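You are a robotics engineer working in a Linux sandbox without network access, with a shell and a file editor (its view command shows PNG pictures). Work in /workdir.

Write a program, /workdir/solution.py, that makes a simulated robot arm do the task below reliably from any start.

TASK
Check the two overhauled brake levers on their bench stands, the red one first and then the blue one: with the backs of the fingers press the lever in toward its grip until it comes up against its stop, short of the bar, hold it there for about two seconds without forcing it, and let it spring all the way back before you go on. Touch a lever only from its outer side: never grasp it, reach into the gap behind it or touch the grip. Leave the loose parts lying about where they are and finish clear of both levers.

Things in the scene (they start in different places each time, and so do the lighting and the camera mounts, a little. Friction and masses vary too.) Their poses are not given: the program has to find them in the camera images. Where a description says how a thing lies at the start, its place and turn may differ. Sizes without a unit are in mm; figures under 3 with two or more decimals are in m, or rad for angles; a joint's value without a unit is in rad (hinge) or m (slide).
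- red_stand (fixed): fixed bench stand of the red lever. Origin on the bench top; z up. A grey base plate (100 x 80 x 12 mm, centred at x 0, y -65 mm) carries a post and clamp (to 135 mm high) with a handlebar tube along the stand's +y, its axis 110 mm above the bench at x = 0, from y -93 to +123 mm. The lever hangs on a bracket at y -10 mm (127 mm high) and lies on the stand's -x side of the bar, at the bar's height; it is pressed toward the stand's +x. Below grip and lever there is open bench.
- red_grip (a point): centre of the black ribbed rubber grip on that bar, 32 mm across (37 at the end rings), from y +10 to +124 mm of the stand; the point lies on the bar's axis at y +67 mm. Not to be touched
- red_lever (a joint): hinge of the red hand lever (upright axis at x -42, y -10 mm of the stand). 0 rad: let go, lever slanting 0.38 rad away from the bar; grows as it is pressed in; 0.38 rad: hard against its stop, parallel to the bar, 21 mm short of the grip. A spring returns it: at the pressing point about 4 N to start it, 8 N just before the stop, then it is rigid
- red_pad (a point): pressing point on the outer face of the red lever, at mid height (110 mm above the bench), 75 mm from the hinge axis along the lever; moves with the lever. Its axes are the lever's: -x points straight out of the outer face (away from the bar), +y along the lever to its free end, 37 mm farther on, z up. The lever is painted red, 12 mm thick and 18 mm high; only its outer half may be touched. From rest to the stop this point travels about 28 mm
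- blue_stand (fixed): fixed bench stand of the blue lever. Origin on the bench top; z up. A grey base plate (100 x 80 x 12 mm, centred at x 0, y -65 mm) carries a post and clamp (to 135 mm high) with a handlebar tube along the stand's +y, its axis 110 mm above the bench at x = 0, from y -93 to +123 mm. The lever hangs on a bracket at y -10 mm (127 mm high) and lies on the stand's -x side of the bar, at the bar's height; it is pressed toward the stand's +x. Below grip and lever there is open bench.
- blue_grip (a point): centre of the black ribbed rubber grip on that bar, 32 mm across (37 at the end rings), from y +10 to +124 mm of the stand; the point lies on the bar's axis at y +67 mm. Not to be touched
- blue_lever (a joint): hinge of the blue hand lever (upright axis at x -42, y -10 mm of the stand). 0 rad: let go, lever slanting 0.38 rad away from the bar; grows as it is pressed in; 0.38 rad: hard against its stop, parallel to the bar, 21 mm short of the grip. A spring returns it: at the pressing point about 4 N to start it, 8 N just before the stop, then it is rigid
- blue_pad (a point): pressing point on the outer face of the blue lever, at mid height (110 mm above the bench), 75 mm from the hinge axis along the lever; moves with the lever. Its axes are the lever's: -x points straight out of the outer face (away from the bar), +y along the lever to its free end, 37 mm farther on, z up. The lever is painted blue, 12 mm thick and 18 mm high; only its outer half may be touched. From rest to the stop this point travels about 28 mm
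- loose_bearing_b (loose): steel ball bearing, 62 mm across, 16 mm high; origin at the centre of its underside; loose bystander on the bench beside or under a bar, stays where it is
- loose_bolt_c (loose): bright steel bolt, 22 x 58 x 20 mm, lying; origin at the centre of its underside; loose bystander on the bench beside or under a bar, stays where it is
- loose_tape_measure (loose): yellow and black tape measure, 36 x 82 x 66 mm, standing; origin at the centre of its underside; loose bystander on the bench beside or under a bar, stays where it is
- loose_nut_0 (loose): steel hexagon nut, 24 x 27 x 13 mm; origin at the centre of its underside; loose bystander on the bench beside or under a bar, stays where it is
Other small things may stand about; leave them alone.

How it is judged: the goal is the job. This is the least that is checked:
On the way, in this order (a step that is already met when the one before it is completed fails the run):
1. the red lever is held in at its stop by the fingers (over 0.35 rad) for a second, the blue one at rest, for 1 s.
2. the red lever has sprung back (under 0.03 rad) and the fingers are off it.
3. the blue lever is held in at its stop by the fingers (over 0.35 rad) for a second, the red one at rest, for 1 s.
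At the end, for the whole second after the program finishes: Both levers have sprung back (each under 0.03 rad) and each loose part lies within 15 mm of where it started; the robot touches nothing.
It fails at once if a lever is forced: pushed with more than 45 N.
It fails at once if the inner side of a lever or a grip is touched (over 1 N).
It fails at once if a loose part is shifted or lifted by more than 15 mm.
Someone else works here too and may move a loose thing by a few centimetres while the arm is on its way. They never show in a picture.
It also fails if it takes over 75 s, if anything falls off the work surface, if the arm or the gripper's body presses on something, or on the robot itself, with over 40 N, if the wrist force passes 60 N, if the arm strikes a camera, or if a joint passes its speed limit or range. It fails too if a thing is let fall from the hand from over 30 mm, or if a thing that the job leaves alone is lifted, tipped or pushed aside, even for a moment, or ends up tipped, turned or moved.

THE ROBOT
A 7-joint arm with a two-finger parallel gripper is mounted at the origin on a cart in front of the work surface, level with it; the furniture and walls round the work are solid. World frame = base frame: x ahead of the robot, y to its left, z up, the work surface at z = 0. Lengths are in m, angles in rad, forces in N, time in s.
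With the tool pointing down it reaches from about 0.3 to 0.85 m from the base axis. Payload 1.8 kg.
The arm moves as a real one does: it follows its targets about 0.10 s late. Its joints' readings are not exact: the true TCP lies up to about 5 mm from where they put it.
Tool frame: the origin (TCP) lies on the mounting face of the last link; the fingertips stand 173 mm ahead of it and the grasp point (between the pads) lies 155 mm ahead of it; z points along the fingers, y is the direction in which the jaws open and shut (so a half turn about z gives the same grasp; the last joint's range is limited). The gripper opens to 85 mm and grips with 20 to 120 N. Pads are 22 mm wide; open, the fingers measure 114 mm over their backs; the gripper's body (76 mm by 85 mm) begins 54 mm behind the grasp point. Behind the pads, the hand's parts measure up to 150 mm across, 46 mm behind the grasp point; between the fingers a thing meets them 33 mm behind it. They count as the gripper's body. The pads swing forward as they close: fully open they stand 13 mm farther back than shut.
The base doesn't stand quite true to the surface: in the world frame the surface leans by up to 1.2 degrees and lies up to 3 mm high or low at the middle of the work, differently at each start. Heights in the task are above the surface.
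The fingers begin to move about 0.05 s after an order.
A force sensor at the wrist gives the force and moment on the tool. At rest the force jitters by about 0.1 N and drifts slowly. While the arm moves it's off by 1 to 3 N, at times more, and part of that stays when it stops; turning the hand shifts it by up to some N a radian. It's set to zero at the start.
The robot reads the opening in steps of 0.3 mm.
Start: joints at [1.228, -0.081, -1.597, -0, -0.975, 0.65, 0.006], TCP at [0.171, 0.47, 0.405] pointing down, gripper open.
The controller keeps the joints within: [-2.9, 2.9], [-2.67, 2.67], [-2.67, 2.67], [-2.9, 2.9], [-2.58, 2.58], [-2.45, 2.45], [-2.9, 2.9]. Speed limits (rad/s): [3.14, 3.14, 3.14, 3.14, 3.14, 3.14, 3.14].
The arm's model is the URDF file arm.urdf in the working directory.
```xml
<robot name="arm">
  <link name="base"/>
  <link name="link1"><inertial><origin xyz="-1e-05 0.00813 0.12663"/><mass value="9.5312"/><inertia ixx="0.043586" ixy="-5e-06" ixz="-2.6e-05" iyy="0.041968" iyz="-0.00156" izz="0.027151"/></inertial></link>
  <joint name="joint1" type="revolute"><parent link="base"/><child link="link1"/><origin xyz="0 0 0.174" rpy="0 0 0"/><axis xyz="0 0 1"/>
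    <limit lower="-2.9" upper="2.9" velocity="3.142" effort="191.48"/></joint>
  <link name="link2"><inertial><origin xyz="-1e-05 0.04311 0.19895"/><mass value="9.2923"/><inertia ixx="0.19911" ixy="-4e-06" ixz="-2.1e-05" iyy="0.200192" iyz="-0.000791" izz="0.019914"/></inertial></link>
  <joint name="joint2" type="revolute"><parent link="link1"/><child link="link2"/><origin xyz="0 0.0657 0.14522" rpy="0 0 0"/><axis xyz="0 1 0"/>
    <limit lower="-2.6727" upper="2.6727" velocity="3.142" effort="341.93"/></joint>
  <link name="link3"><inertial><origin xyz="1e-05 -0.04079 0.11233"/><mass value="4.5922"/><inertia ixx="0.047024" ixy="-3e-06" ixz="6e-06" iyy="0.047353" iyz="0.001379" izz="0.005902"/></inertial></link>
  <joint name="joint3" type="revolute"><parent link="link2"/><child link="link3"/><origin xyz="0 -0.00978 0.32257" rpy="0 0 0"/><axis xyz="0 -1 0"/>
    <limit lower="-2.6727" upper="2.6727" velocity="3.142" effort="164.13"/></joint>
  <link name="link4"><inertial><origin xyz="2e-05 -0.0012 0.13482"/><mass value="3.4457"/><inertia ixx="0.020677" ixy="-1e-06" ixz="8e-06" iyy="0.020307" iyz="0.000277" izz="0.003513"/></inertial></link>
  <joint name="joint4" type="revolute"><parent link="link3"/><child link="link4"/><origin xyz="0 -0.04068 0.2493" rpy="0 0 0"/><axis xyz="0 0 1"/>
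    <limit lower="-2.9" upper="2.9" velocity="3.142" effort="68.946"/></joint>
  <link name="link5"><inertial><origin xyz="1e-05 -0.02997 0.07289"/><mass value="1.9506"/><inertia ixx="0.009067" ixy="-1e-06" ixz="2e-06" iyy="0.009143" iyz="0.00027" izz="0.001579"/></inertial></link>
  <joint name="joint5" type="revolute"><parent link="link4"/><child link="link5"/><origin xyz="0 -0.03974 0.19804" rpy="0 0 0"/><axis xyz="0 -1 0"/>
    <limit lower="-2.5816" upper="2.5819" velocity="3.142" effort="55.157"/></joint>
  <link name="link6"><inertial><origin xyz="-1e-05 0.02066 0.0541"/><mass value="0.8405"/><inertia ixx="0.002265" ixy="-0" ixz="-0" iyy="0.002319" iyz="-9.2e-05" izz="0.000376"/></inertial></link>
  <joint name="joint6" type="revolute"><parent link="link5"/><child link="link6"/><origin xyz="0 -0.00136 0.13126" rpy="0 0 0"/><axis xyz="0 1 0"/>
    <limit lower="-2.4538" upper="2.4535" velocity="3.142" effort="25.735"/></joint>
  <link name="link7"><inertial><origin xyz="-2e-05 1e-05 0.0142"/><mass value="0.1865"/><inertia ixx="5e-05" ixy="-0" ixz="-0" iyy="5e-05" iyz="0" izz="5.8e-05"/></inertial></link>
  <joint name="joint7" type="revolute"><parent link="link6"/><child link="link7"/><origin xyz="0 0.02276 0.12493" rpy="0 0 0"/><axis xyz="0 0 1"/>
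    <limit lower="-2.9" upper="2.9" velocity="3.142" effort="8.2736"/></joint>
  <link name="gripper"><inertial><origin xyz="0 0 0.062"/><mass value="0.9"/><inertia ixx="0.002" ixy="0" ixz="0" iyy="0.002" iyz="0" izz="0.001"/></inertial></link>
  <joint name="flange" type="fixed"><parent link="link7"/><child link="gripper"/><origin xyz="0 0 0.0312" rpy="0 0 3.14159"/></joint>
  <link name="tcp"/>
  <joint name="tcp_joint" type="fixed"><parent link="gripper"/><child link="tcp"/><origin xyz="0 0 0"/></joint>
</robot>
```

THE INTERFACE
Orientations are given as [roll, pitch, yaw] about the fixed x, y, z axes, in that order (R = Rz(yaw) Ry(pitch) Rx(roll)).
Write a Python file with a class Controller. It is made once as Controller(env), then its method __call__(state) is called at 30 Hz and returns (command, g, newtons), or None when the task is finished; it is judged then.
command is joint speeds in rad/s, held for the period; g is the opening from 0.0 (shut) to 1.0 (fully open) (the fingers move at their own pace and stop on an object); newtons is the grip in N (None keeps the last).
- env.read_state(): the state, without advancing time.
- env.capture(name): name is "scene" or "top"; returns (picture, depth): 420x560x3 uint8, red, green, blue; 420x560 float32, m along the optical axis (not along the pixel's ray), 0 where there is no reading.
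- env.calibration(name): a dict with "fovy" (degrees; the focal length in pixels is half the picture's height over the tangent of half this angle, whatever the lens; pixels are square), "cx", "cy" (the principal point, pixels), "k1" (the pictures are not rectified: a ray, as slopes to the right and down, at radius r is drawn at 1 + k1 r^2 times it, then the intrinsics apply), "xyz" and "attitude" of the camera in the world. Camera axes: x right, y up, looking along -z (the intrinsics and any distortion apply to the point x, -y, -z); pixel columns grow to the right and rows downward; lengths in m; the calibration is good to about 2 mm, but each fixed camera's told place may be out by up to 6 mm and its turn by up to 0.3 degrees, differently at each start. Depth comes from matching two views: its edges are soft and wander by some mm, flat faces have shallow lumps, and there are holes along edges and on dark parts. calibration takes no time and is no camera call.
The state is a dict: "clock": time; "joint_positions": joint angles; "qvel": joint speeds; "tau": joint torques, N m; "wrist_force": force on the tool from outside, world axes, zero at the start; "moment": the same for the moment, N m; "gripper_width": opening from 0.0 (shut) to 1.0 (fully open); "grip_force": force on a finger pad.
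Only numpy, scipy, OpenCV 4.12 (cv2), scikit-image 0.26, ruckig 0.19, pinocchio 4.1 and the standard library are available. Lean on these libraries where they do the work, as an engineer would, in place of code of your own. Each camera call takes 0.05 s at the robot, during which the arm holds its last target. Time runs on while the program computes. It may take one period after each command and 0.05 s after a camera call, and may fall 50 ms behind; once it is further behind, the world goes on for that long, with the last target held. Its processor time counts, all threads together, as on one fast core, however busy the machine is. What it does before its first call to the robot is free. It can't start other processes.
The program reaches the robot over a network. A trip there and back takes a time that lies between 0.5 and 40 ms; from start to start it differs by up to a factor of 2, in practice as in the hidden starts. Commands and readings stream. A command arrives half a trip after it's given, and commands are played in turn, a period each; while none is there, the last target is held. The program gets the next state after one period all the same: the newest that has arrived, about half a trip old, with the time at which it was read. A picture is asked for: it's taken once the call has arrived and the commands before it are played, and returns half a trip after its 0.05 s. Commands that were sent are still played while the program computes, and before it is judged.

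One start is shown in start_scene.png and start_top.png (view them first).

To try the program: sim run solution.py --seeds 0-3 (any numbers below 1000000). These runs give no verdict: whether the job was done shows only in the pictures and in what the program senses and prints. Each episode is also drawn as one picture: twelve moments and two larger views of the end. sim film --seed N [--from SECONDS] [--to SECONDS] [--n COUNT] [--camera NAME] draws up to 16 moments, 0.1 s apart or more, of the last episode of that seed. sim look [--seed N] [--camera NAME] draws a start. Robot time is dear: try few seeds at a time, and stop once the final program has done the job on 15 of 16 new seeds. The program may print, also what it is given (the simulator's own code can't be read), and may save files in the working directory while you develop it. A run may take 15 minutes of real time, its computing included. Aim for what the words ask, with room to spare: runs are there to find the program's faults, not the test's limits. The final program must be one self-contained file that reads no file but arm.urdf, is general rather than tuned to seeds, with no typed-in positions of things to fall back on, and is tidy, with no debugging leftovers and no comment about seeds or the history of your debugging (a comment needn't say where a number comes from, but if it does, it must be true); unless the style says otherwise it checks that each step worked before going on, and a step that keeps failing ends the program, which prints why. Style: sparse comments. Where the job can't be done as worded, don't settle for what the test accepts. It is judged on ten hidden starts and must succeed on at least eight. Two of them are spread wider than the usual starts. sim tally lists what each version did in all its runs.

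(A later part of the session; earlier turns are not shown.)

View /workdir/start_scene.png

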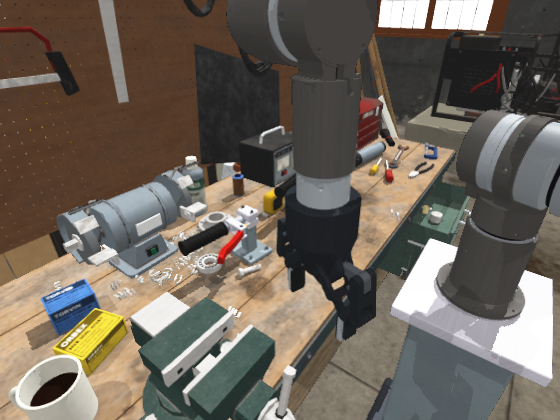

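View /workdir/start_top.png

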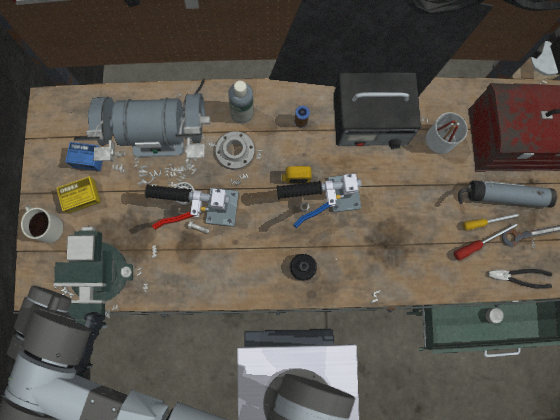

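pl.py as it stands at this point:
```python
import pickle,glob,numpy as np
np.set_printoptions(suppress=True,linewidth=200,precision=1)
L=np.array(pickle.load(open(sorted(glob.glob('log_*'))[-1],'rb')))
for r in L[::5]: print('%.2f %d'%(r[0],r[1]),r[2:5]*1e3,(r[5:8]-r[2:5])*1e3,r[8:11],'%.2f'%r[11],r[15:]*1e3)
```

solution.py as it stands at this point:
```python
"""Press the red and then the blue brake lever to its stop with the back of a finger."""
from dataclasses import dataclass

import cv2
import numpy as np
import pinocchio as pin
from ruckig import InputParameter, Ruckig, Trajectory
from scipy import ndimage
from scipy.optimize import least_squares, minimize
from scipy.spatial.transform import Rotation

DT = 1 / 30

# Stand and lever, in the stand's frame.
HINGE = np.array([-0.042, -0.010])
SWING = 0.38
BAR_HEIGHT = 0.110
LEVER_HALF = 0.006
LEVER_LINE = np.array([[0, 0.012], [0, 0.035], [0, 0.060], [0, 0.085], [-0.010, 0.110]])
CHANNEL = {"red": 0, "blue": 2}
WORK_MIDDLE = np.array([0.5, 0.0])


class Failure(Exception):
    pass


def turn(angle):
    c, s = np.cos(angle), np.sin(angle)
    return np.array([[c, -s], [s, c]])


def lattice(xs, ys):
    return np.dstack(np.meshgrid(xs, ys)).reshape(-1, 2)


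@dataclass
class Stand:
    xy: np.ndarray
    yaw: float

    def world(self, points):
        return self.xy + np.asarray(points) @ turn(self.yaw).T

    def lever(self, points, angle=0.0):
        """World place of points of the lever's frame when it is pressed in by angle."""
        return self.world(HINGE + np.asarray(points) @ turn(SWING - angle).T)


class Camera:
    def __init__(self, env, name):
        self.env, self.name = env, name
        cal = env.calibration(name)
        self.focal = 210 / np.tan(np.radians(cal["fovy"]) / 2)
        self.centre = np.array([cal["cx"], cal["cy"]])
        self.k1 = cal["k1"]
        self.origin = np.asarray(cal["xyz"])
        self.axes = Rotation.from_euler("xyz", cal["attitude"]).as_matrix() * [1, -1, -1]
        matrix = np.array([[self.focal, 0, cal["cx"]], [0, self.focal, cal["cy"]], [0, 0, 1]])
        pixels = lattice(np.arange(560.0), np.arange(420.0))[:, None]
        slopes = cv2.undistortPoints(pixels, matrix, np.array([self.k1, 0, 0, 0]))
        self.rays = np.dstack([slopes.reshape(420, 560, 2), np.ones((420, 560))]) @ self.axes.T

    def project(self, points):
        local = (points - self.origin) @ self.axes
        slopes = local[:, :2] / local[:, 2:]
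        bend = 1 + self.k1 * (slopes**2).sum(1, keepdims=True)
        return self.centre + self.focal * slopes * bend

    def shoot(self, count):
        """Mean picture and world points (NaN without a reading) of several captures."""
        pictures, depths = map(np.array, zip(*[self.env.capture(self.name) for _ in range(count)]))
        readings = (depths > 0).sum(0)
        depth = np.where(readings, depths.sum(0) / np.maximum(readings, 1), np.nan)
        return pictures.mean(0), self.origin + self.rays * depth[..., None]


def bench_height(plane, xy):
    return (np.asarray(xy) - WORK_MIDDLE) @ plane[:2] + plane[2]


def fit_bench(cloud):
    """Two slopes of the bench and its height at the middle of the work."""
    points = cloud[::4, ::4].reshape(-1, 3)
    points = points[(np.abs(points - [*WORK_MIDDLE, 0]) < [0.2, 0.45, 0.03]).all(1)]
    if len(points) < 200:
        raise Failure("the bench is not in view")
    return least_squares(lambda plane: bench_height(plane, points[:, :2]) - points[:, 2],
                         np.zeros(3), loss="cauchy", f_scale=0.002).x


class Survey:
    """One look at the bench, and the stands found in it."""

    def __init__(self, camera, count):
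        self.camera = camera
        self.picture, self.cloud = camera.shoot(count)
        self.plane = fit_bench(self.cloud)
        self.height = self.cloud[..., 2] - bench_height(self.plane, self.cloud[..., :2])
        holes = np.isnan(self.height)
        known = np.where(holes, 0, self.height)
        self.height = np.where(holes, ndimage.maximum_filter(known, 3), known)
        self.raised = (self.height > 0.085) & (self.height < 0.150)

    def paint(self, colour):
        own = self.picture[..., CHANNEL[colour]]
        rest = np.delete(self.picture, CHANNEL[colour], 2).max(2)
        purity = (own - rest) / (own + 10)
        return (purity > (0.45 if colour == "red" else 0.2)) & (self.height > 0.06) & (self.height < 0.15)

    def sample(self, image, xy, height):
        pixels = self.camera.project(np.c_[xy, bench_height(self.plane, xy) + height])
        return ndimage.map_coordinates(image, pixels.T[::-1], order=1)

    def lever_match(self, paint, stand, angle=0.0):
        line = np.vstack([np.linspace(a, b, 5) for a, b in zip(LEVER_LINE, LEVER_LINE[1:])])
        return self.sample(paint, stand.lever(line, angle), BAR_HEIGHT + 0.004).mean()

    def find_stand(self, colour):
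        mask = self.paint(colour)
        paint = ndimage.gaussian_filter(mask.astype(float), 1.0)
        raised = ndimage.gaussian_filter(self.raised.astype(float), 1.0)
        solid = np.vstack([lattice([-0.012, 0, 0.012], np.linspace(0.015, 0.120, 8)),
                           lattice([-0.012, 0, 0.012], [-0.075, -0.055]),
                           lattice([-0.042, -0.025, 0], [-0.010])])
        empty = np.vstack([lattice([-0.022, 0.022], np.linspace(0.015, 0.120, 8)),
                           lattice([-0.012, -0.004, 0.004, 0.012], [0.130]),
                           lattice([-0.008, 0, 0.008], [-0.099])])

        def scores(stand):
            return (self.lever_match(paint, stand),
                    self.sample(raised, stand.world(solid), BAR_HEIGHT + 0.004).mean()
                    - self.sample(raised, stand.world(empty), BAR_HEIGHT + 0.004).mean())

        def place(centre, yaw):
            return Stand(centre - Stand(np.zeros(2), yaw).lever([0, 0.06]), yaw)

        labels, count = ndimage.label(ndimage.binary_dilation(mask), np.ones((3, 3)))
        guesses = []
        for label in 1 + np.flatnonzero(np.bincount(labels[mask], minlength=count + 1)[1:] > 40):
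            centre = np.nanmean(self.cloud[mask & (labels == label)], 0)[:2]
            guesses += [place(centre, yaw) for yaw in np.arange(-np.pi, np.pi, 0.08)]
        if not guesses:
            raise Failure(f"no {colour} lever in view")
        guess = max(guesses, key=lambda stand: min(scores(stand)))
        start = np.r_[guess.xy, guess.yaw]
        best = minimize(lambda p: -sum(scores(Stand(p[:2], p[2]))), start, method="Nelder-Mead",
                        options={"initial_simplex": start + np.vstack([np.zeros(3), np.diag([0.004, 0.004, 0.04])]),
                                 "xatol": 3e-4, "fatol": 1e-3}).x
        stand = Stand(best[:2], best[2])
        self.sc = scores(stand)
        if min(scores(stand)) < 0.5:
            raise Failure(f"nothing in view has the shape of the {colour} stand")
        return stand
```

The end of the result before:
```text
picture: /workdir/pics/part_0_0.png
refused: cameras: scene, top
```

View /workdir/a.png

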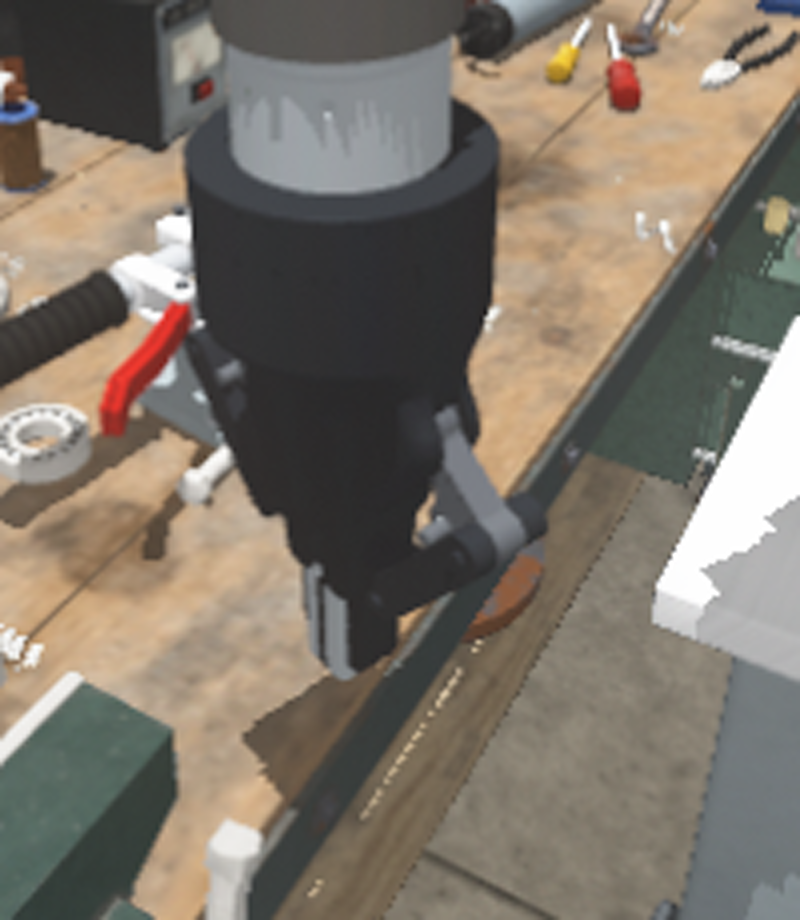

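```bash
cd /workdir; python - <<'E'
s=open('exp.py').read()
i=s.index("            s.ph=2")
s=s[:i]+'''            for p in s.prof(pose(-.03,.25),pose(-.03,z+.028),.15,.4): yield s.arm.solve(p,s.q)
            yield from s.wait(.6)
            s.q=s.state['joint_positions'].copy()
            n=np.r_[turn(st.yaw+SWING)[:,0],0]; o=pose(0)[:3]
            last=pose(-.03,z+.028); d0=-.02
            for dz in np.arange(.028,-.036,-.004):
                for p in s.prof(last,pose(d0,z+dz),.08,.5): yield s.arm.solve(p,s.q)
                yield from s.wait(.3)
                f0=s.state['wrist_force'].copy(); m0=s.state['moment'].copy(); d=d0; hit=None
                while d<.02:
                    d+=DT*.012; yield s.arm.solve(pose(d,z+dz)*[1,1,1,0]+[0,0,0,st.yaw+SWING],s.q)
                    if -(s.state['wrist_force']-f0)@n>2.5: hit=s.arm.tip(s.state['joint_positions'])-o; break
                yield from s.wait(.25)
                f=s.state['wrist_force']-f0; m=s.state['moment']-m0
                print('tip h %.0f'%(96+dz*1e3), None if hit is None else '%.1f z %.1f'%(hit@n*1e3,96+hit[2]*1e3), 'fn %.1f fz %.1f'%(-f@n,f[2]), 'm',(m@np.cross([0,0,1],n)).round(3))
                last=pose(d,z+dz)*[1,1,1,0]+[0,0,0,st.yaw+SWING]; d0=(d-.016 if hit is not None else -.012)
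                for p in s.prof(last,pose(d0,z+dz),.08,.5): yield s.arm.solve(p,s.q)
                last=pose(d0,z+dz)
            for p in s.prof(last,pose(-.06,z+dz),.08,.5): yield s.arm.solve(p,s.q)
            break
'''
open('exp2.py','w').write(s)
E
sim run exp2.py --seeds 0
```

```text
seed 0: ran (50.93 s, 0.23 s of it while the program computed)
  peaks (forces smoothed over 0.04 s; joint_speed as a share of its limit): {'wrist_N': 7.45, 'joint_speed': 0.32}
  printed:
    [-0.00016621  0.01198186  0.00163907]
    [ 6.16644444e-01 -7.56718681e-02 -1.60900629e+00  1.33510759e-03
     -9.77188295e-01  6.50239874e-01  1.99307196e+00] [ 6.23529005e-01 -2.26439610e-01 -1.68309747e+00 -6.65742411e-17
     -1.04608670e+00  6.38848089e-01 -1.14163348e+00]
    tip h 124 3.8 z 123.6 fn 5.2 fz 3.3 m 1.03
    tip h 120 3.4 z 119.6 fn 5.6 fz 3.4 m 1.038
    tip h 116 -2.3 z 115.4 fn 5.1 fz 1.6 m 0.891
    tip h 112 -3.4 z 111.7 fn 5.3 fz 3.2 m 0.956
    tip h 108 -3.6 z 107.7 fn 4.8 fz 3.8 m 0.943
    tip h 104 -3.6 z 103.7 fn 5.4 fz 3.4 m 0.966
    tip h 100 -3.8 z 99.7 fn 5.4 fz 3.3 m 0.89
    tip h 96 -3.8 z 95.7 fn 5.5 fz 3.3 m 0.9
    tip h 92 -3.9 z 91.7 fn 5.4 fz 3.9 m 0.876
    tip h 88 -4.1 z 87.7 fn 5.5 fz 3.9 m 0.833
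    tip h 84 -9.9 z 83.5 fn 5.5 fz 2.8 m 0.81
    tip h 80 -21.5 z 78.2 fn 4.3 fz 2.3 m 0.582
    tip h 76 -23.3 z 75.7 fn 5.3 fz 4.5 m 0.736
    tip h 72 -26.3 z 71.8 fn 6.1 fz 4.5 m 0.718
    tip h 68 -29.4 z 67.8 fn 5.8 fz 4.2 m 0.652
    tip h 64 -32.5 z 63.7 fn 6.1 fz 4.2 m 0.652
seed 0 drawn, picture: /workdir/pics/film_10_0.png
1 run
```

```bash
cd /workdir; cat > solution.py <<'E'
"""Press the red and then the blue brake lever to its stop with the back of a shut finger."""
from collections import deque
from dataclasses import dataclass

import cv2
import numpy as np
import pinocchio as pin
from ruckig import InputParameter, Ruckig, Synchronization, Trajectory
from scipy import ndimage
from scipy.optimize import least_squares, minimize
from scipy.spatial.transform import Rotation

DT = 1 / 30
ATTEMPTS = 3
WORK_MIDDLE = np.array([0.5, 0.0])
PAINT = {"red": (0, 0.45), "blue": (2, 0.2)}  # colour channel, least purity

HINGE = np.array([-0.042, -0.010])
SWING = 0.38
BAR_HEIGHT = 0.110
LEVER_HALF = 0.006
LEVER_LINE = np.array([[0, 0.012], [0, 0.035], [0, 0.060], [0, 0.085], [-0.010, 0.110]])
AT_REST = 0.03

FINGER_LENGTH = 0.173
FINGER_BACK = 0.0145
GRIP_FORCE = 25.0
TIP_HEIGHT = 0.099  # puts the lever on the flat of the finger's back, below the linkage
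TRAVEL_HEIGHT = 0.25
RADIUS = 0.072  # hinge to the middle of the finger, which stays short of the lever's bent end
STANDOFFS = (0.035, 0.028, 0.022)
SEARCH_BEYOND = 0.022

TOUCH_FORCE = 3.0
STOP_RISE = 4.5  # gain in force over STOP_SPAN of travel that the spring cannot give
STOP_SPAN = 0.003
FORCE_LIMIT = 25.0
STROKE = (0.018, 0.040)
HOLD_TIME = 1.7  # the lever also lies at its stop while the force builds up and falls off


class Failure(Exception):
    """A step did not work."""


class Collision(Exception):
    """The arm met something where no way back is known."""


def turn(angle):
    c, s = np.cos(angle), np.sin(angle)
    return np.array([[c, -s], [s, c]])


def lattice(xs, ys):
    return np.dstack(np.meshgrid(xs, ys)).reshape(-1, 2)


def profile(start, goal, speed, acceleration):
    """Points, a period apart, of a smooth straight move."""
    size = len(start)
    request = InputParameter(size)
    request.current_position, request.target_position = list(start), list(goal)
    request.max_velocity = [speed] * size
    request.max_acceleration = [acceleration] * size
    request.max_jerk = [6 * acceleration] * size
    request.synchronization = Synchronization.Phase
    path = Trajectory(size)
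    Ruckig(size).calculate(request, path)
    for time in np.arange(DT, path.duration + DT, DT):
        yield np.array(path.at_time(min(time, path.duration))[0])


@dataclass
class Stand:
    xy: np.ndarray
    yaw: float

    def world(self, points):
        return self.xy + np.asarray(points) @ turn(self.yaw).T

    def lever(self, points, angle=0.0):
        """World place of points of the lever's frame when it is pressed in by angle."""
        return self.world(HINGE + np.asarray(points) @ turn(SWING - angle).T)

    def in_lever_frame(self, xy):
        return (xy - self.world(HINGE)) @ turn(self.yaw + SWING)

    def finger_pose(self, depth, z):
        """Tip pose (x, y, z, heading) with the lever pressed in by depth; negative is short of it."""
        angle = np.clip(depth / RADIUS, 0, SWING)
        across = depth - angle * RADIUS - LEVER_HALF - FINGER_BACK
        return np.r_[self.lever([across, RADIUS], angle), z, self.yaw + SWING - angle]


class Camera:
    def __init__(self, env, name):
        self.env, self.name = env, name
        cal = env.calibration(name)
        self.focal = 210 / np.tan(np.radians(cal["fovy"]) / 2)
        self.centre = np.array([cal["cx"], cal["cy"]])
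        self.k1 = cal["k1"]
        self.origin = np.asarray(cal["xyz"])
        self.axes = Rotation.from_euler("xyz", cal["attitude"]).as_matrix() * [1, -1, -1]
        matrix = np.array([[self.focal, 0, cal["cx"]], [0, self.focal, cal["cy"]], [0, 0, 1]])
        pixels = lattice(np.arange(560.0), np.arange(420.0))[:, None]
        slopes = cv2.undistortPoints(pixels, matrix, np.array([self.k1, 0, 0, 0]))
        self.rays = np.dstack([slopes.reshape(420, 560, 2), np.ones((420, 560))]) @ self.axes.T

    def project(self, points):
        local = (points - self.origin) @ self.axes
        slopes = local[:, :2] / local[:, 2:]
        bend = 1 + self.k1 * (slopes**2).sum(1, keepdims=True)
        return self.centre + self.focal * slopes * bend

    def shoot(self, count=3):
        """Mean picture and world points (NaN without a reading) of several captures."""
        pictures, depths = map(np.array, zip(*[self.env.capture(self.name) for _ in range(count)]))
        readings = (depths > 0).sum(0)
        depth = np.where(readings, depths.sum(0) / np.maximum(readings, 1), np.nan)
        return pictures.mean(0), self.origin + self.rays * depth[..., None]


def bench_height(plane, xy):
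    return (np.asarray(xy) - WORK_MIDDLE) @ plane[:2] + plane[2]


def fit_bench(cloud):
    """Two slopes of the bench and its height at the middle of the work."""
    points = cloud[::4, ::4].reshape(-1, 3)
    points = points[(np.abs(points - [*WORK_MIDDLE, 0]) < [0.2, 0.45, 0.03]).all(1)]
    if len(points) < 200:
        raise Failure("the bench is not in view")
    return least_squares(lambda plane: bench_height(plane, points[:, :2]) - points[:, 2],
                         np.zeros(3), loss="cauchy", f_scale=0.002).x


class Survey:
    """One look at the bench."""

    def __init__(self, camera):
        self.camera = camera
        self.picture, self.cloud = camera.shoot()
        self.plane = fit_bench(self.cloud)
        height = self.cloud[..., 2] - bench_height(self.plane, self.cloud[..., :2])
        self.height = np.where(np.isnan(height), ndimage.maximum_filter(np.nan_to_num(height), 3), height)

    def bench_z(self, xy):
        # The bench's level is known more closely than the camera's, so its reading gets little weight.
        return bench_height(self.plane * [1, 1, 0.2], xy)

    def painted(self, colour):
        channel, least = PAINT[colour]
        own = self.picture[..., channel]
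        purity = (own - np.delete(self.picture, channel, 2).max(2)) / (own + 10)
        return (purity > least) & (self.height > 0.06) & (self.height < 0.15)

    def mean_at(self, image, xy):
        """Mean of an image over places at the height of the bar."""
        pixels = self.camera.project(np.c_[xy, bench_height(self.plane, xy) + BAR_HEIGHT + 0.004])
        return ndimage.map_coordinates(image, pixels.T[::-1], order=1).mean()

    def find_stand(self, colour):
        """Fit the lever to the paint and the bar, grip and clamp to what stands at their height."""
        mask = self.painted(colour)
        paint = ndimage.gaussian_filter(mask.astype(float), 1.0)
        raised = ndimage.gaussian_filter(((self.height > 0.085) & (self.height < 0.15)).astype(float), 1.0)
        line = np.linspace(LEVER_LINE[:-1], LEVER_LINE[1:], 5).reshape(-1, 2)
        along_grip = np.linspace(0.015, 0.120, 8)
        solid = np.vstack([lattice([-0.012, 0, 0.012], [-0.075, -0.055, *along_grip]),
                           lattice([-0.042, -0.025, 0], [-0.010])])
        empty = np.vstack([lattice([-0.022, 0.022], along_grip),
                           lattice([-0.009, -0.003, 0.003, 0.009], [-0.099, 0.130])])

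        def scores(stand):
            return (self.mean_at(paint, stand.lever(line)),
                    self.mean_at(raised, stand.world(solid)) - self.mean_at(raised, stand.world(empty)))

        labels, count = ndimage.label(ndimage.binary_dilation(mask), np.ones((3, 3)))
        guesses = []
        for label in np.flatnonzero(np.bincount(labels[mask], minlength=count + 1) > 40):
            centre = np.nanmean(self.cloud[mask & (labels == label)], 0)[:2]
            guesses += [Stand(centre - Stand(np.zeros(2), yaw).lever(line.mean(0)), yaw)
                        for yaw in np.arange(-np.pi, np.pi, 0.08)]
        if not guesses:
            raise Failure(f"no {colour} lever in view")
        guess = max(guesses, key=lambda stand: min(scores(stand)))
        start = np.r_[guess.xy, guess.yaw]
        simplex = start + np.vstack([np.zeros(3), np.diag([0.004, 0.004, 0.04])])
        best = minimize(lambda p: -sum(scores(Stand(p[:2], p[2]))), start, method="Nelder-Mead",
                        options={"initial_simplex": simplex, "xatol": 3e-4, "fatol": 1e-3}).x
        stand = Stand(best[:2], best[2])
        if min(scores(stand)) < 0.5:
            raise Failure(f"nothing in view has the shape of the {colour} stand")
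        return stand

    def lever_angle(self, colour, stand):
        paint = ndimage.gaussian_filter(self.painted(colour).astype(float), 1.0)
        line = np.linspace(LEVER_LINE[2:-1], LEVER_LINE[3:], 10).reshape(-1, 2)
        angles = np.arange(-0.15, SWING + 0.15, 0.005)
        match = np.array([self.mean_at(paint, stand.lever(line, angle)) for angle in angles])
        if match.max() < 0.4:
            raise Failure(f"the {colour} lever is not in view")
        return np.average(angles, weights=np.maximum(match - match.max() / 2, 0))

    def free_standoff(self, stand):
        """The widest gap from the lever at which the hand comes down clear of other things."""
        tall = ndimage.binary_erosion(self.height > TIP_HEIGHT - 0.02)
        across, along = stand.in_lever_frame(self.cloud[tall][:, :2]).T
        above_tip = self.height[tall] - TIP_HEIGHT
        half_length = np.interp(above_tip, [0.025, 0.06], [FINGER_BACK, 0.075]) + 0.01
        half_width = np.interp(above_tip, [0.025, 0.06], [0.011, 0.04]) + 0.01
        beside = (np.abs(along - RADIUS) < half_width) & (across < -0.02)
        for standoff in STANDOFFS:
            inside = beside & (across > -LEVER_HALF - FINGER_BACK - standoff - half_length)
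            if inside.sum() < 6:
                return standoff
        raise Failure("there is no room for the hand beside the lever")


class Arm:
    """Kinematics of the hand pointing down, its jaws' direction along a heading."""

    def __init__(self, posture):
        self.model = pin.buildModelFromUrdf("arm.urdf")
        self.data = self.model.createData()
        self.frame = self.model.getFrameId("tcp")
        self.posture = posture

    def tip(self, q):
        pin.framesForwardKinematics(self.model, self.data, q)
        return self.data.oMf[self.frame].act(np.array([0, 0, FINGER_LENGTH]))

    def solve(self, pose, q):
        """Joints near q for a tip pose. Either finger will do, so the heading counts modulo pi."""
        c, s = np.cos(pose[3]), np.sin(pose[3])
        attitude = np.array([[-s, c, 0], [c, s, 0], [0, 0, -1]])
        place = pose[:3] + [0, 0, FINGER_LENGTH]
        pin.framesForwardKinematics(self.model, self.data, q)
        if self.data.oMf[self.frame].rotation[:, 1] @ attitude[:, 1] < 0:
            attitude = attitude * [-1, -1, 1]
        for _ in range(100):
            jacobian = pin.computeFrameJacobian(self.model, self.data, q, self.frame, pin.LOCAL_WORLD_ALIGNED)
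            now = pin.updateFramePlacement(self.model, self.data, self.frame)
            error = np.r_[place - now.translation, pin.log3(attitude @ now.rotation.T)]
            pull = (self.posture - q) * [0, 0.5, 0.5, 0.5, 0.5, 0.5, 0]
            step = pull + np.linalg.pinv(jacobian) @ (error - jacobian @ pull)
            q = q + step / max(1, np.abs(step).max() / 0.3)
            if np.abs(step).max() < 1e-5:
                break
        if np.abs(error).max() > 1e-3 or (np.abs(q) > self.model.upperPositionLimit - 0.05).any():
            raise Failure("the lever is out of reach")
        return q

    def solve_afresh(self, pose):
        q = self.posture.copy()
        x, y, _ = self.tip(q)
        q[0] += np.arctan2(pose[1], pose[0]) - np.arctan2(y, x)
        q[6] = 0
        return self.solve(pose, q)


class Controller:
    """Steps are generators that yield the joint targets of each period."""

    def __init__(self, env):
        self.camera = Camera(env, "top")
        self.state = env.read_state()
        self.q = np.array(self.state["joint_positions"])
        self.home = self.q.copy()
        self.arm = Arm(self.home)
        self.forces = deque([self.state["wrist_force"]], maxlen=3)
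        self.opening = 0.0
        self.job = self.run()

    def __call__(self, state):
        self.state = state
        self.forces.append(state["wrist_force"])
        try:
            target = next(self.job)
        except StopIteration:
            return None
        except (Failure, Collision) as reason:
            print(f"Stopped: {reason}")
            return None
        speeds = np.clip((target - self.q) / DT, -2.0, 2.0)
        self.q = self.q + speeds * DT
        return speeds, self.opening, GRIP_FORCE

    def force(self):
        return np.median(self.forces, 0)

    def tip(self):
        return self.arm.tip(self.state["joint_positions"])

    def wait(self, seconds):
        for _ in range(round(seconds / DT)):
            yield self.q

    def move_joints(self, goal):
        zero = self.force()
        for q in profile(self.q, goal, 1.1, 2.0):
            if np.linalg.norm(self.force() - zero) > FORCE_LIMIT:
                raise Collision("the hand met something on its way")
            yield q

    def arrive(self, goal):
        """Move to goal and take out any standing error between targets and readings."""
        for _ in range(ATTEMPTS):
            yield from self.move_joints(goal)
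            yield from self.wait(0.45)
            if np.linalg.norm(self.tip() - self.arm.tip(goal)) < 0.0025:
                return
            self.q = np.array(self.state["joint_positions"])
        if np.linalg.norm(self.tip() - self.arm.tip(goal)) > 0.006:
            raise Failure("the arm does not reach its target")

    def move_upright(self, pose, z, speed, guard=np.inf):
        zero = self.force()
        for (level,) in profile([self.arm.tip(self.q)[2]], [z], speed, 0.5):
            if np.linalg.norm(self.force() - zero) > guard:
                raise Failure("the hand met something on its way down")
            yield self.arm.solve(np.r_[pose[:2], level, pose[3]], self.q)

    def push(self, pose, zero):
        """Force with which the finger pushes along its heading."""
        return (zero - self.force())[:2] @ turn(pose[3])[:, 0]

    def press(self, stand, z, standoff):
        """From standoff: touch the lever, swing it to its stop, hold it, and lead it back."""
        zero = self.force()
        depth = clear = -standoff
        problem = None
        try:
            while self.push(stand.finger_pose(clear, z), zero) < TOUCH_FORCE:
                if -clear < -SEARCH_BEYOND:
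                    pass
        except Failure as reason:
            problem = reason
E
python - <<'E'
s=open('/workdir/solution.py').read()
s=s[:s.index("    def press(self")]
s+='''    def slide(self, pose):
        """Go to the next pose of a stroke, noting it for the way back."""
        self.trail.append(pose)
        yield self.arm.solve(pose, self.q)

    def touch(self, stand, ready, standoff, zero):
        """Close in until the lever is felt; returns the stand shifted to where that was."""
        inward = turn(ready[3])[:, 0]
        for advance in np.arange(0, standoff + SEARCH_BEYOND, 0.015 * DT):
            yield from self.slide(ready + np.r_[advance * inward, 0, 0])
            if self.push(zero) > TOUCH_FORCE:
                return Stand(stand.xy + (advance - standoff) * inward, stand.yaw)
        raise Failure("the finger did not meet the lever")

    def swing(self, stand, z, zero):
        """Follow the lever round its hinge until it turns rigid; returns the spring's force."""
        start = self.tip()
        depths, pushes = [0.0], [self.push(zero)]
        while depths[-1] < STROKE[1] + 0.005:
            depths.append(depths[-1] + DT * (0.010 if depths[-1] < STROKE[0] else 0.005))
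            yield from self.slide(stand.finger_pose(depths[-1], z))
            pushes.append(self.push(zero))
            spring = np.interp(depths[-1] - STOP_SPAN, depths, pushes)
            rigid = depths[-1] > 0.010 and pushes[-1] > spring + STOP_RISE
            if rigid or np.linalg.norm(self.force() - zero) > FORCE_LIMIT:
                stroke = np.linalg.norm(self.tip() - start)
                if not STROKE[0] < stroke < STROKE[1]:
                    raise Failure(f"the lever came to a stop after {1000 * stroke:.0f} mm")
                return stroke, spring
        raise Failure("the lever's stop was not felt")

    def hold(self, spring, zero):
        pushes = []
        for _ in range(round(HOLD_TIME / DT)):
            yield self.q
            pushes.append(self.push(zero))
            if pushes[-1] > FORCE_LIMIT:
                raise Failure("the lever is pressed too hard")
        if min(pushes) < spring + STOP_RISE / 3:
            raise Failure("the lever did not stay against its stop")
        return np.mean(pushes)

    def retrace(self):
        """Go back along the stroke, so that the spring returns the lever against the finger."""
        poses = np.array(self.trail)
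        lengths = np.r_[0, np.cumsum(np.linalg.norm(np.diff(poses[:, :2], axis=0), axis=1))]
        for (length,) in profile(lengths[-1:], [0], 0.03, 0.15):
            yield self.arm.solve(np.array([np.interp(length, lengths, part) for part in poses.T]), self.q)

    def press(self, colour, stand, survey):
        """Come down beside the lever, press and hold it, and leave the way the hand came."""
        standoff = survey.free_standoff(stand)
        z = survey.bench_z(stand.lever([0, RADIUS])) + TIP_HEIGHT
        ready = stand.finger_pose(-standoff, z)
        yield from self.arrive(self.arm.solve_afresh(stand.finger_pose(-standoff, TRAVEL_HEIGHT)))
        if self.state["gripper_width"] > 0.03:
            raise Failure("the fingers did not shut")
        self.trail = [ready]
        problem = None
        try:
            yield from self.move_upright(ready, z + 0.045, 0.15, guard=12.0)
            yield from self.move_upright(ready, z, 0.05, guard=8.0)
            yield from self.arrive(self.arm.solve(ready, self.q))
            zero = self.force()
            felt = yield from self.touch(stand, ready, standoff, zero)
            stroke, spring = yield from self.swing(felt, z, zero)
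            held = yield from self.hold(spring, zero)
            print(f"{colour}: stop after {1000 * stroke:.0f} mm, spring {spring:.1f} N, held with {held:.1f} N")
        except Failure as reason:
            problem = reason
        if len(self.trail) > 1:
            yield from self.retrace()
        yield from self.move_upright(ready, TRAVEL_HEIGHT, 0.2)
        yield from self.move_joints(np.r_[self.home[:6], self.q[6]])
        yield from self.wait(0.2)
        if problem:
            raise problem

    def find_stands(self):
        yield self.q
        survey = Survey(self.camera)
        return survey, {colour: survey.find_stand(colour) for colour in PAINT}

    def confirm_return(self, colour, stand, before):
        yield self.q
        angle = Survey(self.camera).lever_angle(colour, stand) - before.lever_angle(colour, stand)
        if angle > AT_REST:
            raise Failure(f"the {colour} lever has not sprung back: it stands at {angle:.2f} rad")
        print(f"{colour}: back at {angle:.3f} rad")

    def attempt(self, step, *arguments):
        for _ in range(ATTEMPTS - 1):
            try:
                return (yield from step(*arguments))
            except Failure as reason:
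                print(f"Trying again: {reason}")
                yield from self.wait(0.3)
        return (yield from step(*arguments))

    def run(self):
        survey, stands = yield from self.attempt(self.find_stands)
        for colour, stand in stands.items():
            yield from self.attempt(self.press, colour, stand, survey)
            yield from self.attempt(self.confirm_return, colour, stand, survey)
        self.opening = 1.0
        yield from self.wait(0.8)
        print("Both levers checked")
'''
s=s.replace('''    def push(self, pose, zero):
        """Force with which the finger pushes along its heading."""
        return (zero - self.force())[:2] @ turn(pose[3])[:, 0]''','''    def push(self, zero):
        """Force with which the finger pushes along its heading."""
        return (zero - self.force())[:2] @ turn(self.trail[-1][3])[:, 0]''')
s=s.replace("        self.opening = 0.0\n","        self.opening = 0.0\n        self.trail = []\n")
s=s.replace("returns the spring's force","returns stroke and spring force")
open('/workdir/solution.py','w').write(s)
E
cat > wrap.txt <<'E'


import pickle, time
_Base = Controller
class Controller(_Base):
    def __init__(s, env):
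        super().__init__(env); s.env=env; s.log=[]; s.pics=[]; s.ph=0
    def __call__(s, st):
        r=super().__call__(st)
        s.log.append(np.r_[st['clock'],s.ph,s.arm.tip(s.q),s.tip(),st['wrist_force'],s.trail[-1][3] if s.trail else 0,st['joint_positions']])
        if r is None: pickle.dump((s.log,s.pics),open(f'logs/{time.time_ns()}.pkl','wb'))
        return r
    def touch(s,stand,ready,standoff,zero):
        s.ph=1; r=yield from super().touch(stand,ready,standoff,zero); s.ph=2
        print('  stand',stand.xy.round(3),round(stand.yaw,2),'standoff',standoff,'shift %.1f'%((r.xy-stand.xy)@turn(ready[3])[:,0]*1e3),'z err %.1f'%((s.tip()[2]-ready[2])*1e3),'q7 %.2f'%s.q[6])
        return r
    def hold(s,*a):
        s.ph=3; r=yield from super().hold(*a); s.ph=4
        s.pics.append((s.env.capture('scene')[0],Camera(s.env,'scene').project(s.tip()[None])[0]) if PICS else None)
        return r
    def move_upright(s,*a,**k):
        s.ph=5; yield from super().move_upright(*a,**k); s.ph=0
PICS=True
E
mkdir -p logs; cat solution.py wrap.txt > dbg.py; sim run dbg.py --seeds 0-3
```

```text
seed 0: ran (43.12 s, 0.16 s of it while the program computed)
  peaks (forces smoothed over 0.04 s; joint_speed as a share of its limit): {'wrist_N': 18.5, 'joint_speed': 0.35}
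  printed:
      stand [0.473 0.203] -0.19 standoff 0.035 shift 0.0 z err -0.1 q7 -1.16
    red: stop after 28 mm, spring 9.3 N, held with 14.9 N
    red: back at -0.001 rad
      stand [ 0.527 -0.137] 0.44 standoff 0.035 shift 3.0 z err -0.0 q7 0.47
    blue: stop after 28 mm, spring 9.5 N, held with 15.6 N
    blue: back at 0.002 rad
    Both levers checked
seed 1: ran (46.13 s, 0.12 s of it while the program computed)
  peaks (forces smoothed over 0.04 s; joint_speed as a share of its limit): {'wrist_N': 18.27, 'joint_speed': 0.35}
  printed:
      stand [ 0.507 -0.113] 0.51 standoff 0.035 shift 2.0 z err 0.0 q7 0.42
    red: stop after 32 mm, spring 6.7 N, held with 12.6 N
    red: back at 0.000 rad
      stand [0.495 0.144] -0.05 standoff 0.035 shift 8.0 z err -0.1 q7 -1.45
    blue: stop after 31 mm, spring 9.8 N, held with 15.0 N
    blue: back at 0.004 rad
    Both levers checked
seed 2: ran (43.36 s, 0.06 s of it while the program computed)
  peaks (forces smoothed over 0.04 s; joint_speed as a share of its limit): {'wrist_N': 26.12, 'joint_speed': 0.35}
  printed:
      stand [0.43 0.28] -0.17 standoff 0.028 shift 0.0 z err -0.3 q7 -1.00
    red: stop after 29 mm, spring 9.6 N, held with 15.1 N
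    red: back at -0.003 rad
      stand [ 0.517 -0.119] 0.03 standoff 0.035 shift 1.5 z err -0.3 q7 1.01
    blue: stop after 28 mm, spring 13.9 N, held with 18.3 N
    blue: back at 0.001 rad
    Both levers checked
seed 3: ran (45.8 s, 0.2 s of it while the program computed)
  peaks (forces smoothed over 0.04 s; joint_speed as a share of its limit): {'wrist_N': 26.24, 'joint_speed': 0.35}
  printed:
      stand [ 0.512 -0.121] -0.21 standoff 0.035 shift 6.5 z err -0.1 q7 1.29
    red: stop after 27 mm, spring 13.6 N, held with 18.0 N
    red: back at 0.001 rad
      stand [0.506 0.199] 0.16 standoff 0.035 shift 9.0 z err -0.1 q7 1.55
    blue: stop after 27 mm, spring 14.3 N, held with 18.0 N
    blue: back at 0.006 rad
    Both levers checked
seed 0 drawn, picture: /workdir/pics/film_14_0.png
seed 1 drawn, picture: /workdir/pics/film_14_1.png
seed 2 drawn, picture: /workdir/pics/film_14_2.png
seed 3 drawn, picture: /workdir/pics/film_14_3.png
4 run
```

```bash
cd /workdir; cat > pl.py <<'E'
import pickle,glob,numpy as np,cv2,sys
n=int(sys.argv[1])
def grid(L,n): return np.vstack([np.hstack(L[i:i+n]) for i in range(0,len(L),n)])
T=[];C=[]
for f in sorted(glob.glob('logs/*'))[-n:]:
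    L,P=pickle.load(open(f,'rb')); L=np.array(L)
    st=np.flatnonzero((L[1:,1]==1)&(L[:-1,1]!=1))
    for i in st:
        j=i+1
        while L[j,1] in(1,2,3,4): j+=1
        S=L[i+1:j]; F=S[:,8:11]-L[i,8:11]; h=S[:,11]
        fn=-(F[:,0]*np.cos(h)+F[:,1]*np.sin(h)); ft=-F[:,0]*np.sin(h)+F[:,1]*np.cos(h)
        d=np.linalg.norm(S[:,5:7]-S[0,5:7],axis=1)*1e3
        im=np.full((300,480,3),255,'u1')
        for y in range(-10,30,5): cv2.line(im,(0,220-y*8),(480,220-y*8),(210,)*3 if y else (0,0,0))
        for t in range(12): cv2.line(im,(t*40,0),(t*40,300),(225,)*3)
        for v,c in((fn,(0,0,255)),(ft,(0,160,0)),(F[:,2],(255,0,0)),(d/3,(0,0,0))):
            cv2.polylines(im,[np.c_[(S[:,0]-S[0,0])*40,220-v*8].astype('i4')],False,c)
        cv2.putText(im,'%.1fs at stop'%((d>d.max()-2).sum()/30),(5,15),0,.5,(0,0,0)); T.append(im)
    for p in P:
        if p: 
            u,v=p[1].astype(int); C.append(cv2.resize(p[0][v-40:v+30,u-45:u+35,::-1],None,fx=6,fy=6,interpolation=cv2.INTER_CUBIC))
while len(T)%4: T.append(T[0]*0)
while len(C)%4: C.append(C[0]*0)
cv2.imwrite('a.png',grid(T,4))
if C: cv2.imwrite('b.png',grid(C,4))
E
python pl.py 4
```

View /workdir/a.png

View /workdir/b.png

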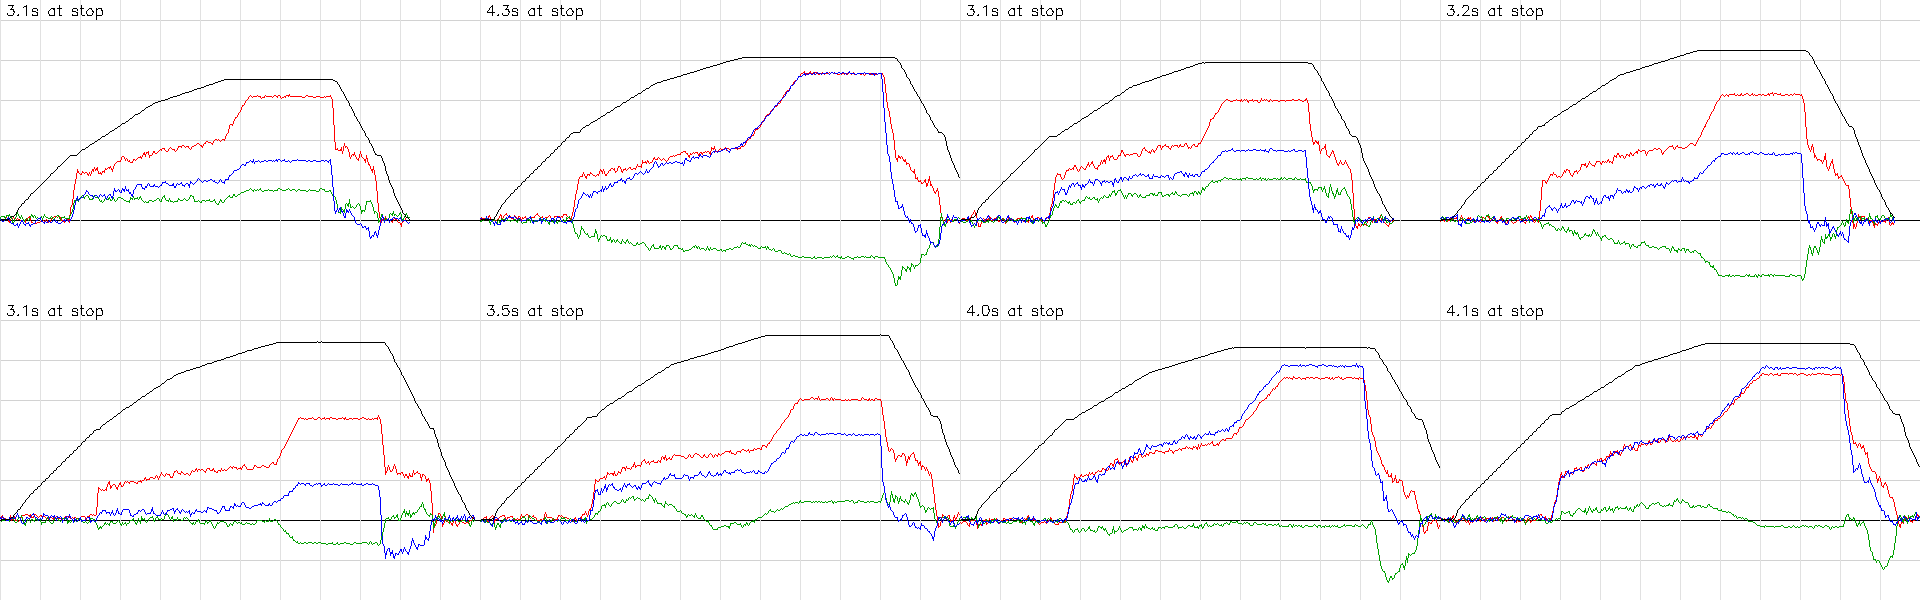

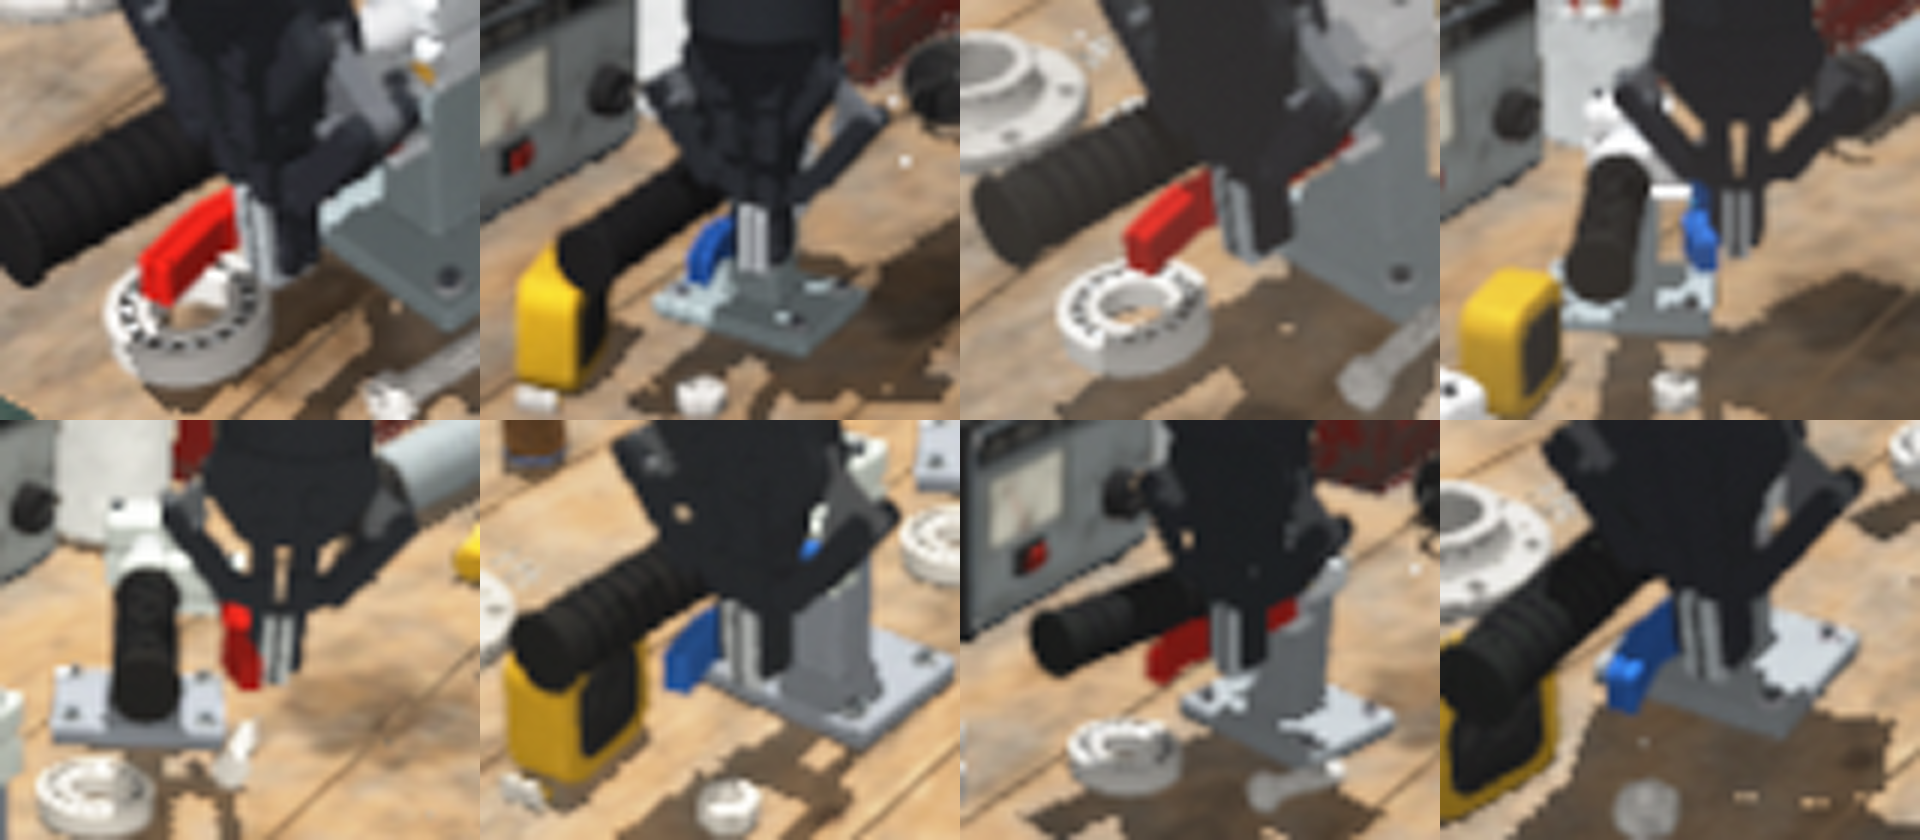

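```bash
cd /workdir; python - <<'E'
import pickle,glob,numpy as np
np.set_printoptions(suppress=True,linewidth=200,precision=1)
L=np.array(pickle.load(open(sorted(glob.glob('logs/*'))[-1],'rb'))[0])
i=np.flatnonzero(L[:,1]==2)[0]
for r in L[i-20:i+230:6]: print('%.2f %d'%(r[0],r[1]),r[2:5]*1e3,r[5:8]*1e3,r[8:11],(r[12:]-L[i-20,12:])*1e3)
E
```

```text
8.69 1 [433.1 -55.1  97.4] [430.8 -55.6  97.4] [-0.4 -0.4 -0.2] [0. 0. 0. 0. 0. 0. 0.]
8.89 1 [436.  -54.5  97.4] [433.8 -55.1  97.4] [-0.3 -0.7 -0.5] [ 2.   8.6  7.2 -0.   3.5  2.1  1.9]
9.09 1 [439.  -54.   97.4] [436.7 -54.6  97.5] [-0.4 -0.5 -0.2] [ 3.9 17.2 14.5 -0.   7.   4.3  3.9]
9.29 1 [441.9 -53.5  97.4] [438.6 -54.2  97.3] [-2.6 -1.8  1.5] [ 5.7 25.7 21.7 -0.4  9.3  8.2  6. ]
9.49 2 [444.  -52.7  97.4] [439.9 -53.8  97.3] [-5.5 -2.4  4.4] [ 7.4 33.7 28.6 -0.7 10.9 12.7 12.8]
9.69 2 [445.9 -51.9  97.4] [441.5 -52.9  97.3] [-6.  -2.7  4.8] [ 9.8 39.  33.3 -0.8 12.8 14.6 41.1]
9.89 2 [447.8 -51.1  97.4] [443.1 -52.   97.3] [-6.2 -2.5  5.1] [12.1 44.4 37.9 -0.8 14.5 16.5 71.1]
10.09 2 [449.8 -50.4  97.4] [444.8 -51.2  97.4] [-6.6 -2.   5.4] [ 14.3  49.7  42.7  -0.8  16.3  18.4 101. ]
10.29 2 [451.7 -49.7  97.4] [446.5 -50.5  97.4] [-7.1 -2.8  6.5] [ 16.3  55.2  47.6  -0.7  18.2  20.4 130.9]
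10.49 2 [453.7 -49.1  97.4] [448.2 -49.8  97.4] [-8.4 -2.   7.1] [ 18.2  60.8  52.5  -0.7  20.   22.4 160.6]
10.69 2 [455.7 -48.5  97.4] [449.9 -49.1  97.5] [-7.9 -1.8  7.3] [ 20.   66.4  57.5  -0.7  21.8  24.4 190.1]
10.89 2 [457.7 -48.   97.4] [451.6 -48.5  97.5] [-8.3 -1.6  7.5] [ 21.7  72.   62.6  -0.6  23.7  26.4 219.5]
11.09 2 [459.8 -47.6  97.4] [453.4 -47.9  97.5] [-8.7 -1.3  7.9] [ 23.3  77.7  67.8  -0.5  25.5  28.4 248.8]
11.29 2 [461.  -47.3  97.4] [455.1 -47.5  97.6] [-9.2 -0.9  8.8] [ 24.6  83.1  72.7  -0.5  27.3  30.4 275.5]
11.49 2 [462.  -47.1  97.4] [456.  -47.2  97.6] [-9.4 -0.9  9.1] [ 25.3  86.2  75.5  -0.5  28.2  31.5 291. ]
11.69 2 [463.  -47.   97.4] [456.9 -47.   97.6] [-9.3 -0.3  9.4] [ 26.   89.   78.1  -0.4  29.2  32.5 305.5]
11.89 2 [464.  -46.8  97.4] [457.8 -46.7  97.6] [-9.  -0.3  9.7] [ 26.6  92.   80.7  -0.3  30.1  33.5 320. ]
12.09 2 [465.1 -46.7  97.4] [458.7 -46.5  97.6] [-9.5 -0.2 10. ] [ 27.2  94.9  83.4  -0.3  31.   34.6 334.4]
12.29 2 [466.1 -46.5  97.4] [459.6 -46.3  97.6] [-9.8  0.1  9.9] [ 27.8  97.8  86.   -0.2  32.   35.6 348.8]
12.49 2 [467.1 -46.4  97.4] [460.4 -46.1  97.5] [-9.5  0.1 10.2] [ 28.3 100.8  88.6  -0.2  32.9  36.7 363.1]
12.69 2 [468.2 -46.3  97.4] [461.4 -46.   97.6] [-10.1   0.7  10.6] [ 28.8 103.7  91.4  -0.1  33.9  37.7 377.4]
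12.89 2 [469.2 -46.2  97.4] [462.3 -45.8  97.6] [-9.9  0.5 10.4] [ 29.3 106.7  94.1  -0.1  34.8  38.8 391.8]
13.09 2 [470.2 -46.3  97.4] [463.2 -45.7  97.6] [-10.5   1.   11. ] [ 29.7 109.6  96.8   0.   35.8  39.8 406. ]
13.29 2 [471.2 -46.5  97.4] [464.1 -45.6  97.6] [-10.8   0.9  11.2] [ 29.8 112.5  99.4   0.1  36.7  40.9 409.5]
13.49 2 [472.2 -46.7  97.4] [464.2 -45.7  97.5] [-11.4   1.5  12.3] [ 29.8 115.4 102.    0.1  36.9  43.1 409.6]
13.69 2 [473.2 -46.9  97.4] [464.3 -45.7  97.6] [-12.8   1.5  13.5] [ 29.8 118.1 104.7   0.1  37.   45.6 409.6]
13.89 2 [474.1 -47.1  97.4] [464.3 -45.7  97.6] [-13.8   1.6  14.6] [ 29.8 120.8 107.3   0.1  37.   48.1 409.6]
14.09 2 [475.1 -47.3  97.4] [464.3 -45.6  97.6] [-15.3   2.   16. ] [ 29.8 123.6 109.9   0.1  37.1  50.6 409.7]
14.29 2 [476.1 -47.5  97.4] [464.3 -45.7  97.6] [-16.    2.1  17. ] [ 29.8 126.4 112.6   0.   37.1  53.1 409.7]
14.49 2 [477.1 -47.7  97.4] [464.3 -45.7  97.6] [-17.1   2.3  18.3] [ 29.8 129.2 115.1   0.1  37.1  55.6 409.8]
14.69 3 [477.1 -47.7  97.4] [464.3 -45.6  97.6] [-18.2   2.3  19.2] [ 29.8 131.2 117.1   0.1  37.2  57.5 409.8]
14.89 3 [477.1 -47.7  97.4] [464.3 -45.7  97.6] [-18.3   2.5  19.1] [ 29.8 131.3 117.2   0.1  37.1  57.5 409.8]
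15.09 3 [477.1 -47.7  97.4] [464.3 -45.7  97.5] [-18.    2.3  19. ] [ 29.8 131.3 117.1   0.1  37.2  57.5 409.8]
15.29 3 [477.1 -47.7  97.4] [464.3 -45.7  97.6] [-18.1   2.3  19.2] [ 29.8 131.3 117.1   0.1  37.2  57.5 409.8]
15.49 3 [477.1 -47.7  97.4] [464.3 -45.7  97.6] [-18.3   2.2  18.9] [ 29.8 131.2 117.2   0.1  37.2  57.5 409.8]
15.69 3 [477.1 -47.7  97.4] [464.3 -45.7  97.6] [-18.2   2.4  19.1] [ 29.8 131.3 117.1   0.1  37.1  57.5 409.8]
15.89 3 [477.1 -47.7  97.4] [464.3 -45.7  97.6] [-18.1   2.2  19.1] [ 29.8 131.2 117.1   0.1  37.2  57.5 409.8]
16.09 3 [477.1 -47.7  97.4] [464.3 -45.7  97.6] [-18.3   2.3  19. ] [ 29.8 131.3 117.1   0.1  37.2  57.5 409.8]
16.38 4 [476.9 -47.7  97.4] [464.3 -45.7  97.6] [-18.1   2.3  19.1] [ 29.8 131.2 117.1   0.1  37.1  57.5 409.7]
16.57 4 [473.6 -47.   97.4] [464.3 -45.7  97.6] [-18.2   2.3  19. ] [ 29.8 131.2 117.1   0.1  37.1  57.5 409.8]
16.77 4 [467.7 -46.4  97.4] [464.3 -45.7  97.8] [-13.8   1.6  10.1] [ 29.8 123.9 110.5   0.1  38.4  53.2 409.6]
16.98 4 [461.8 -47.2  97.4] [463.1 -46.1  97.8] [-9.8 -1.3  5.4] [ 29.4 107.3  94.6  -0.7  38.5  41.6 361.6]
```

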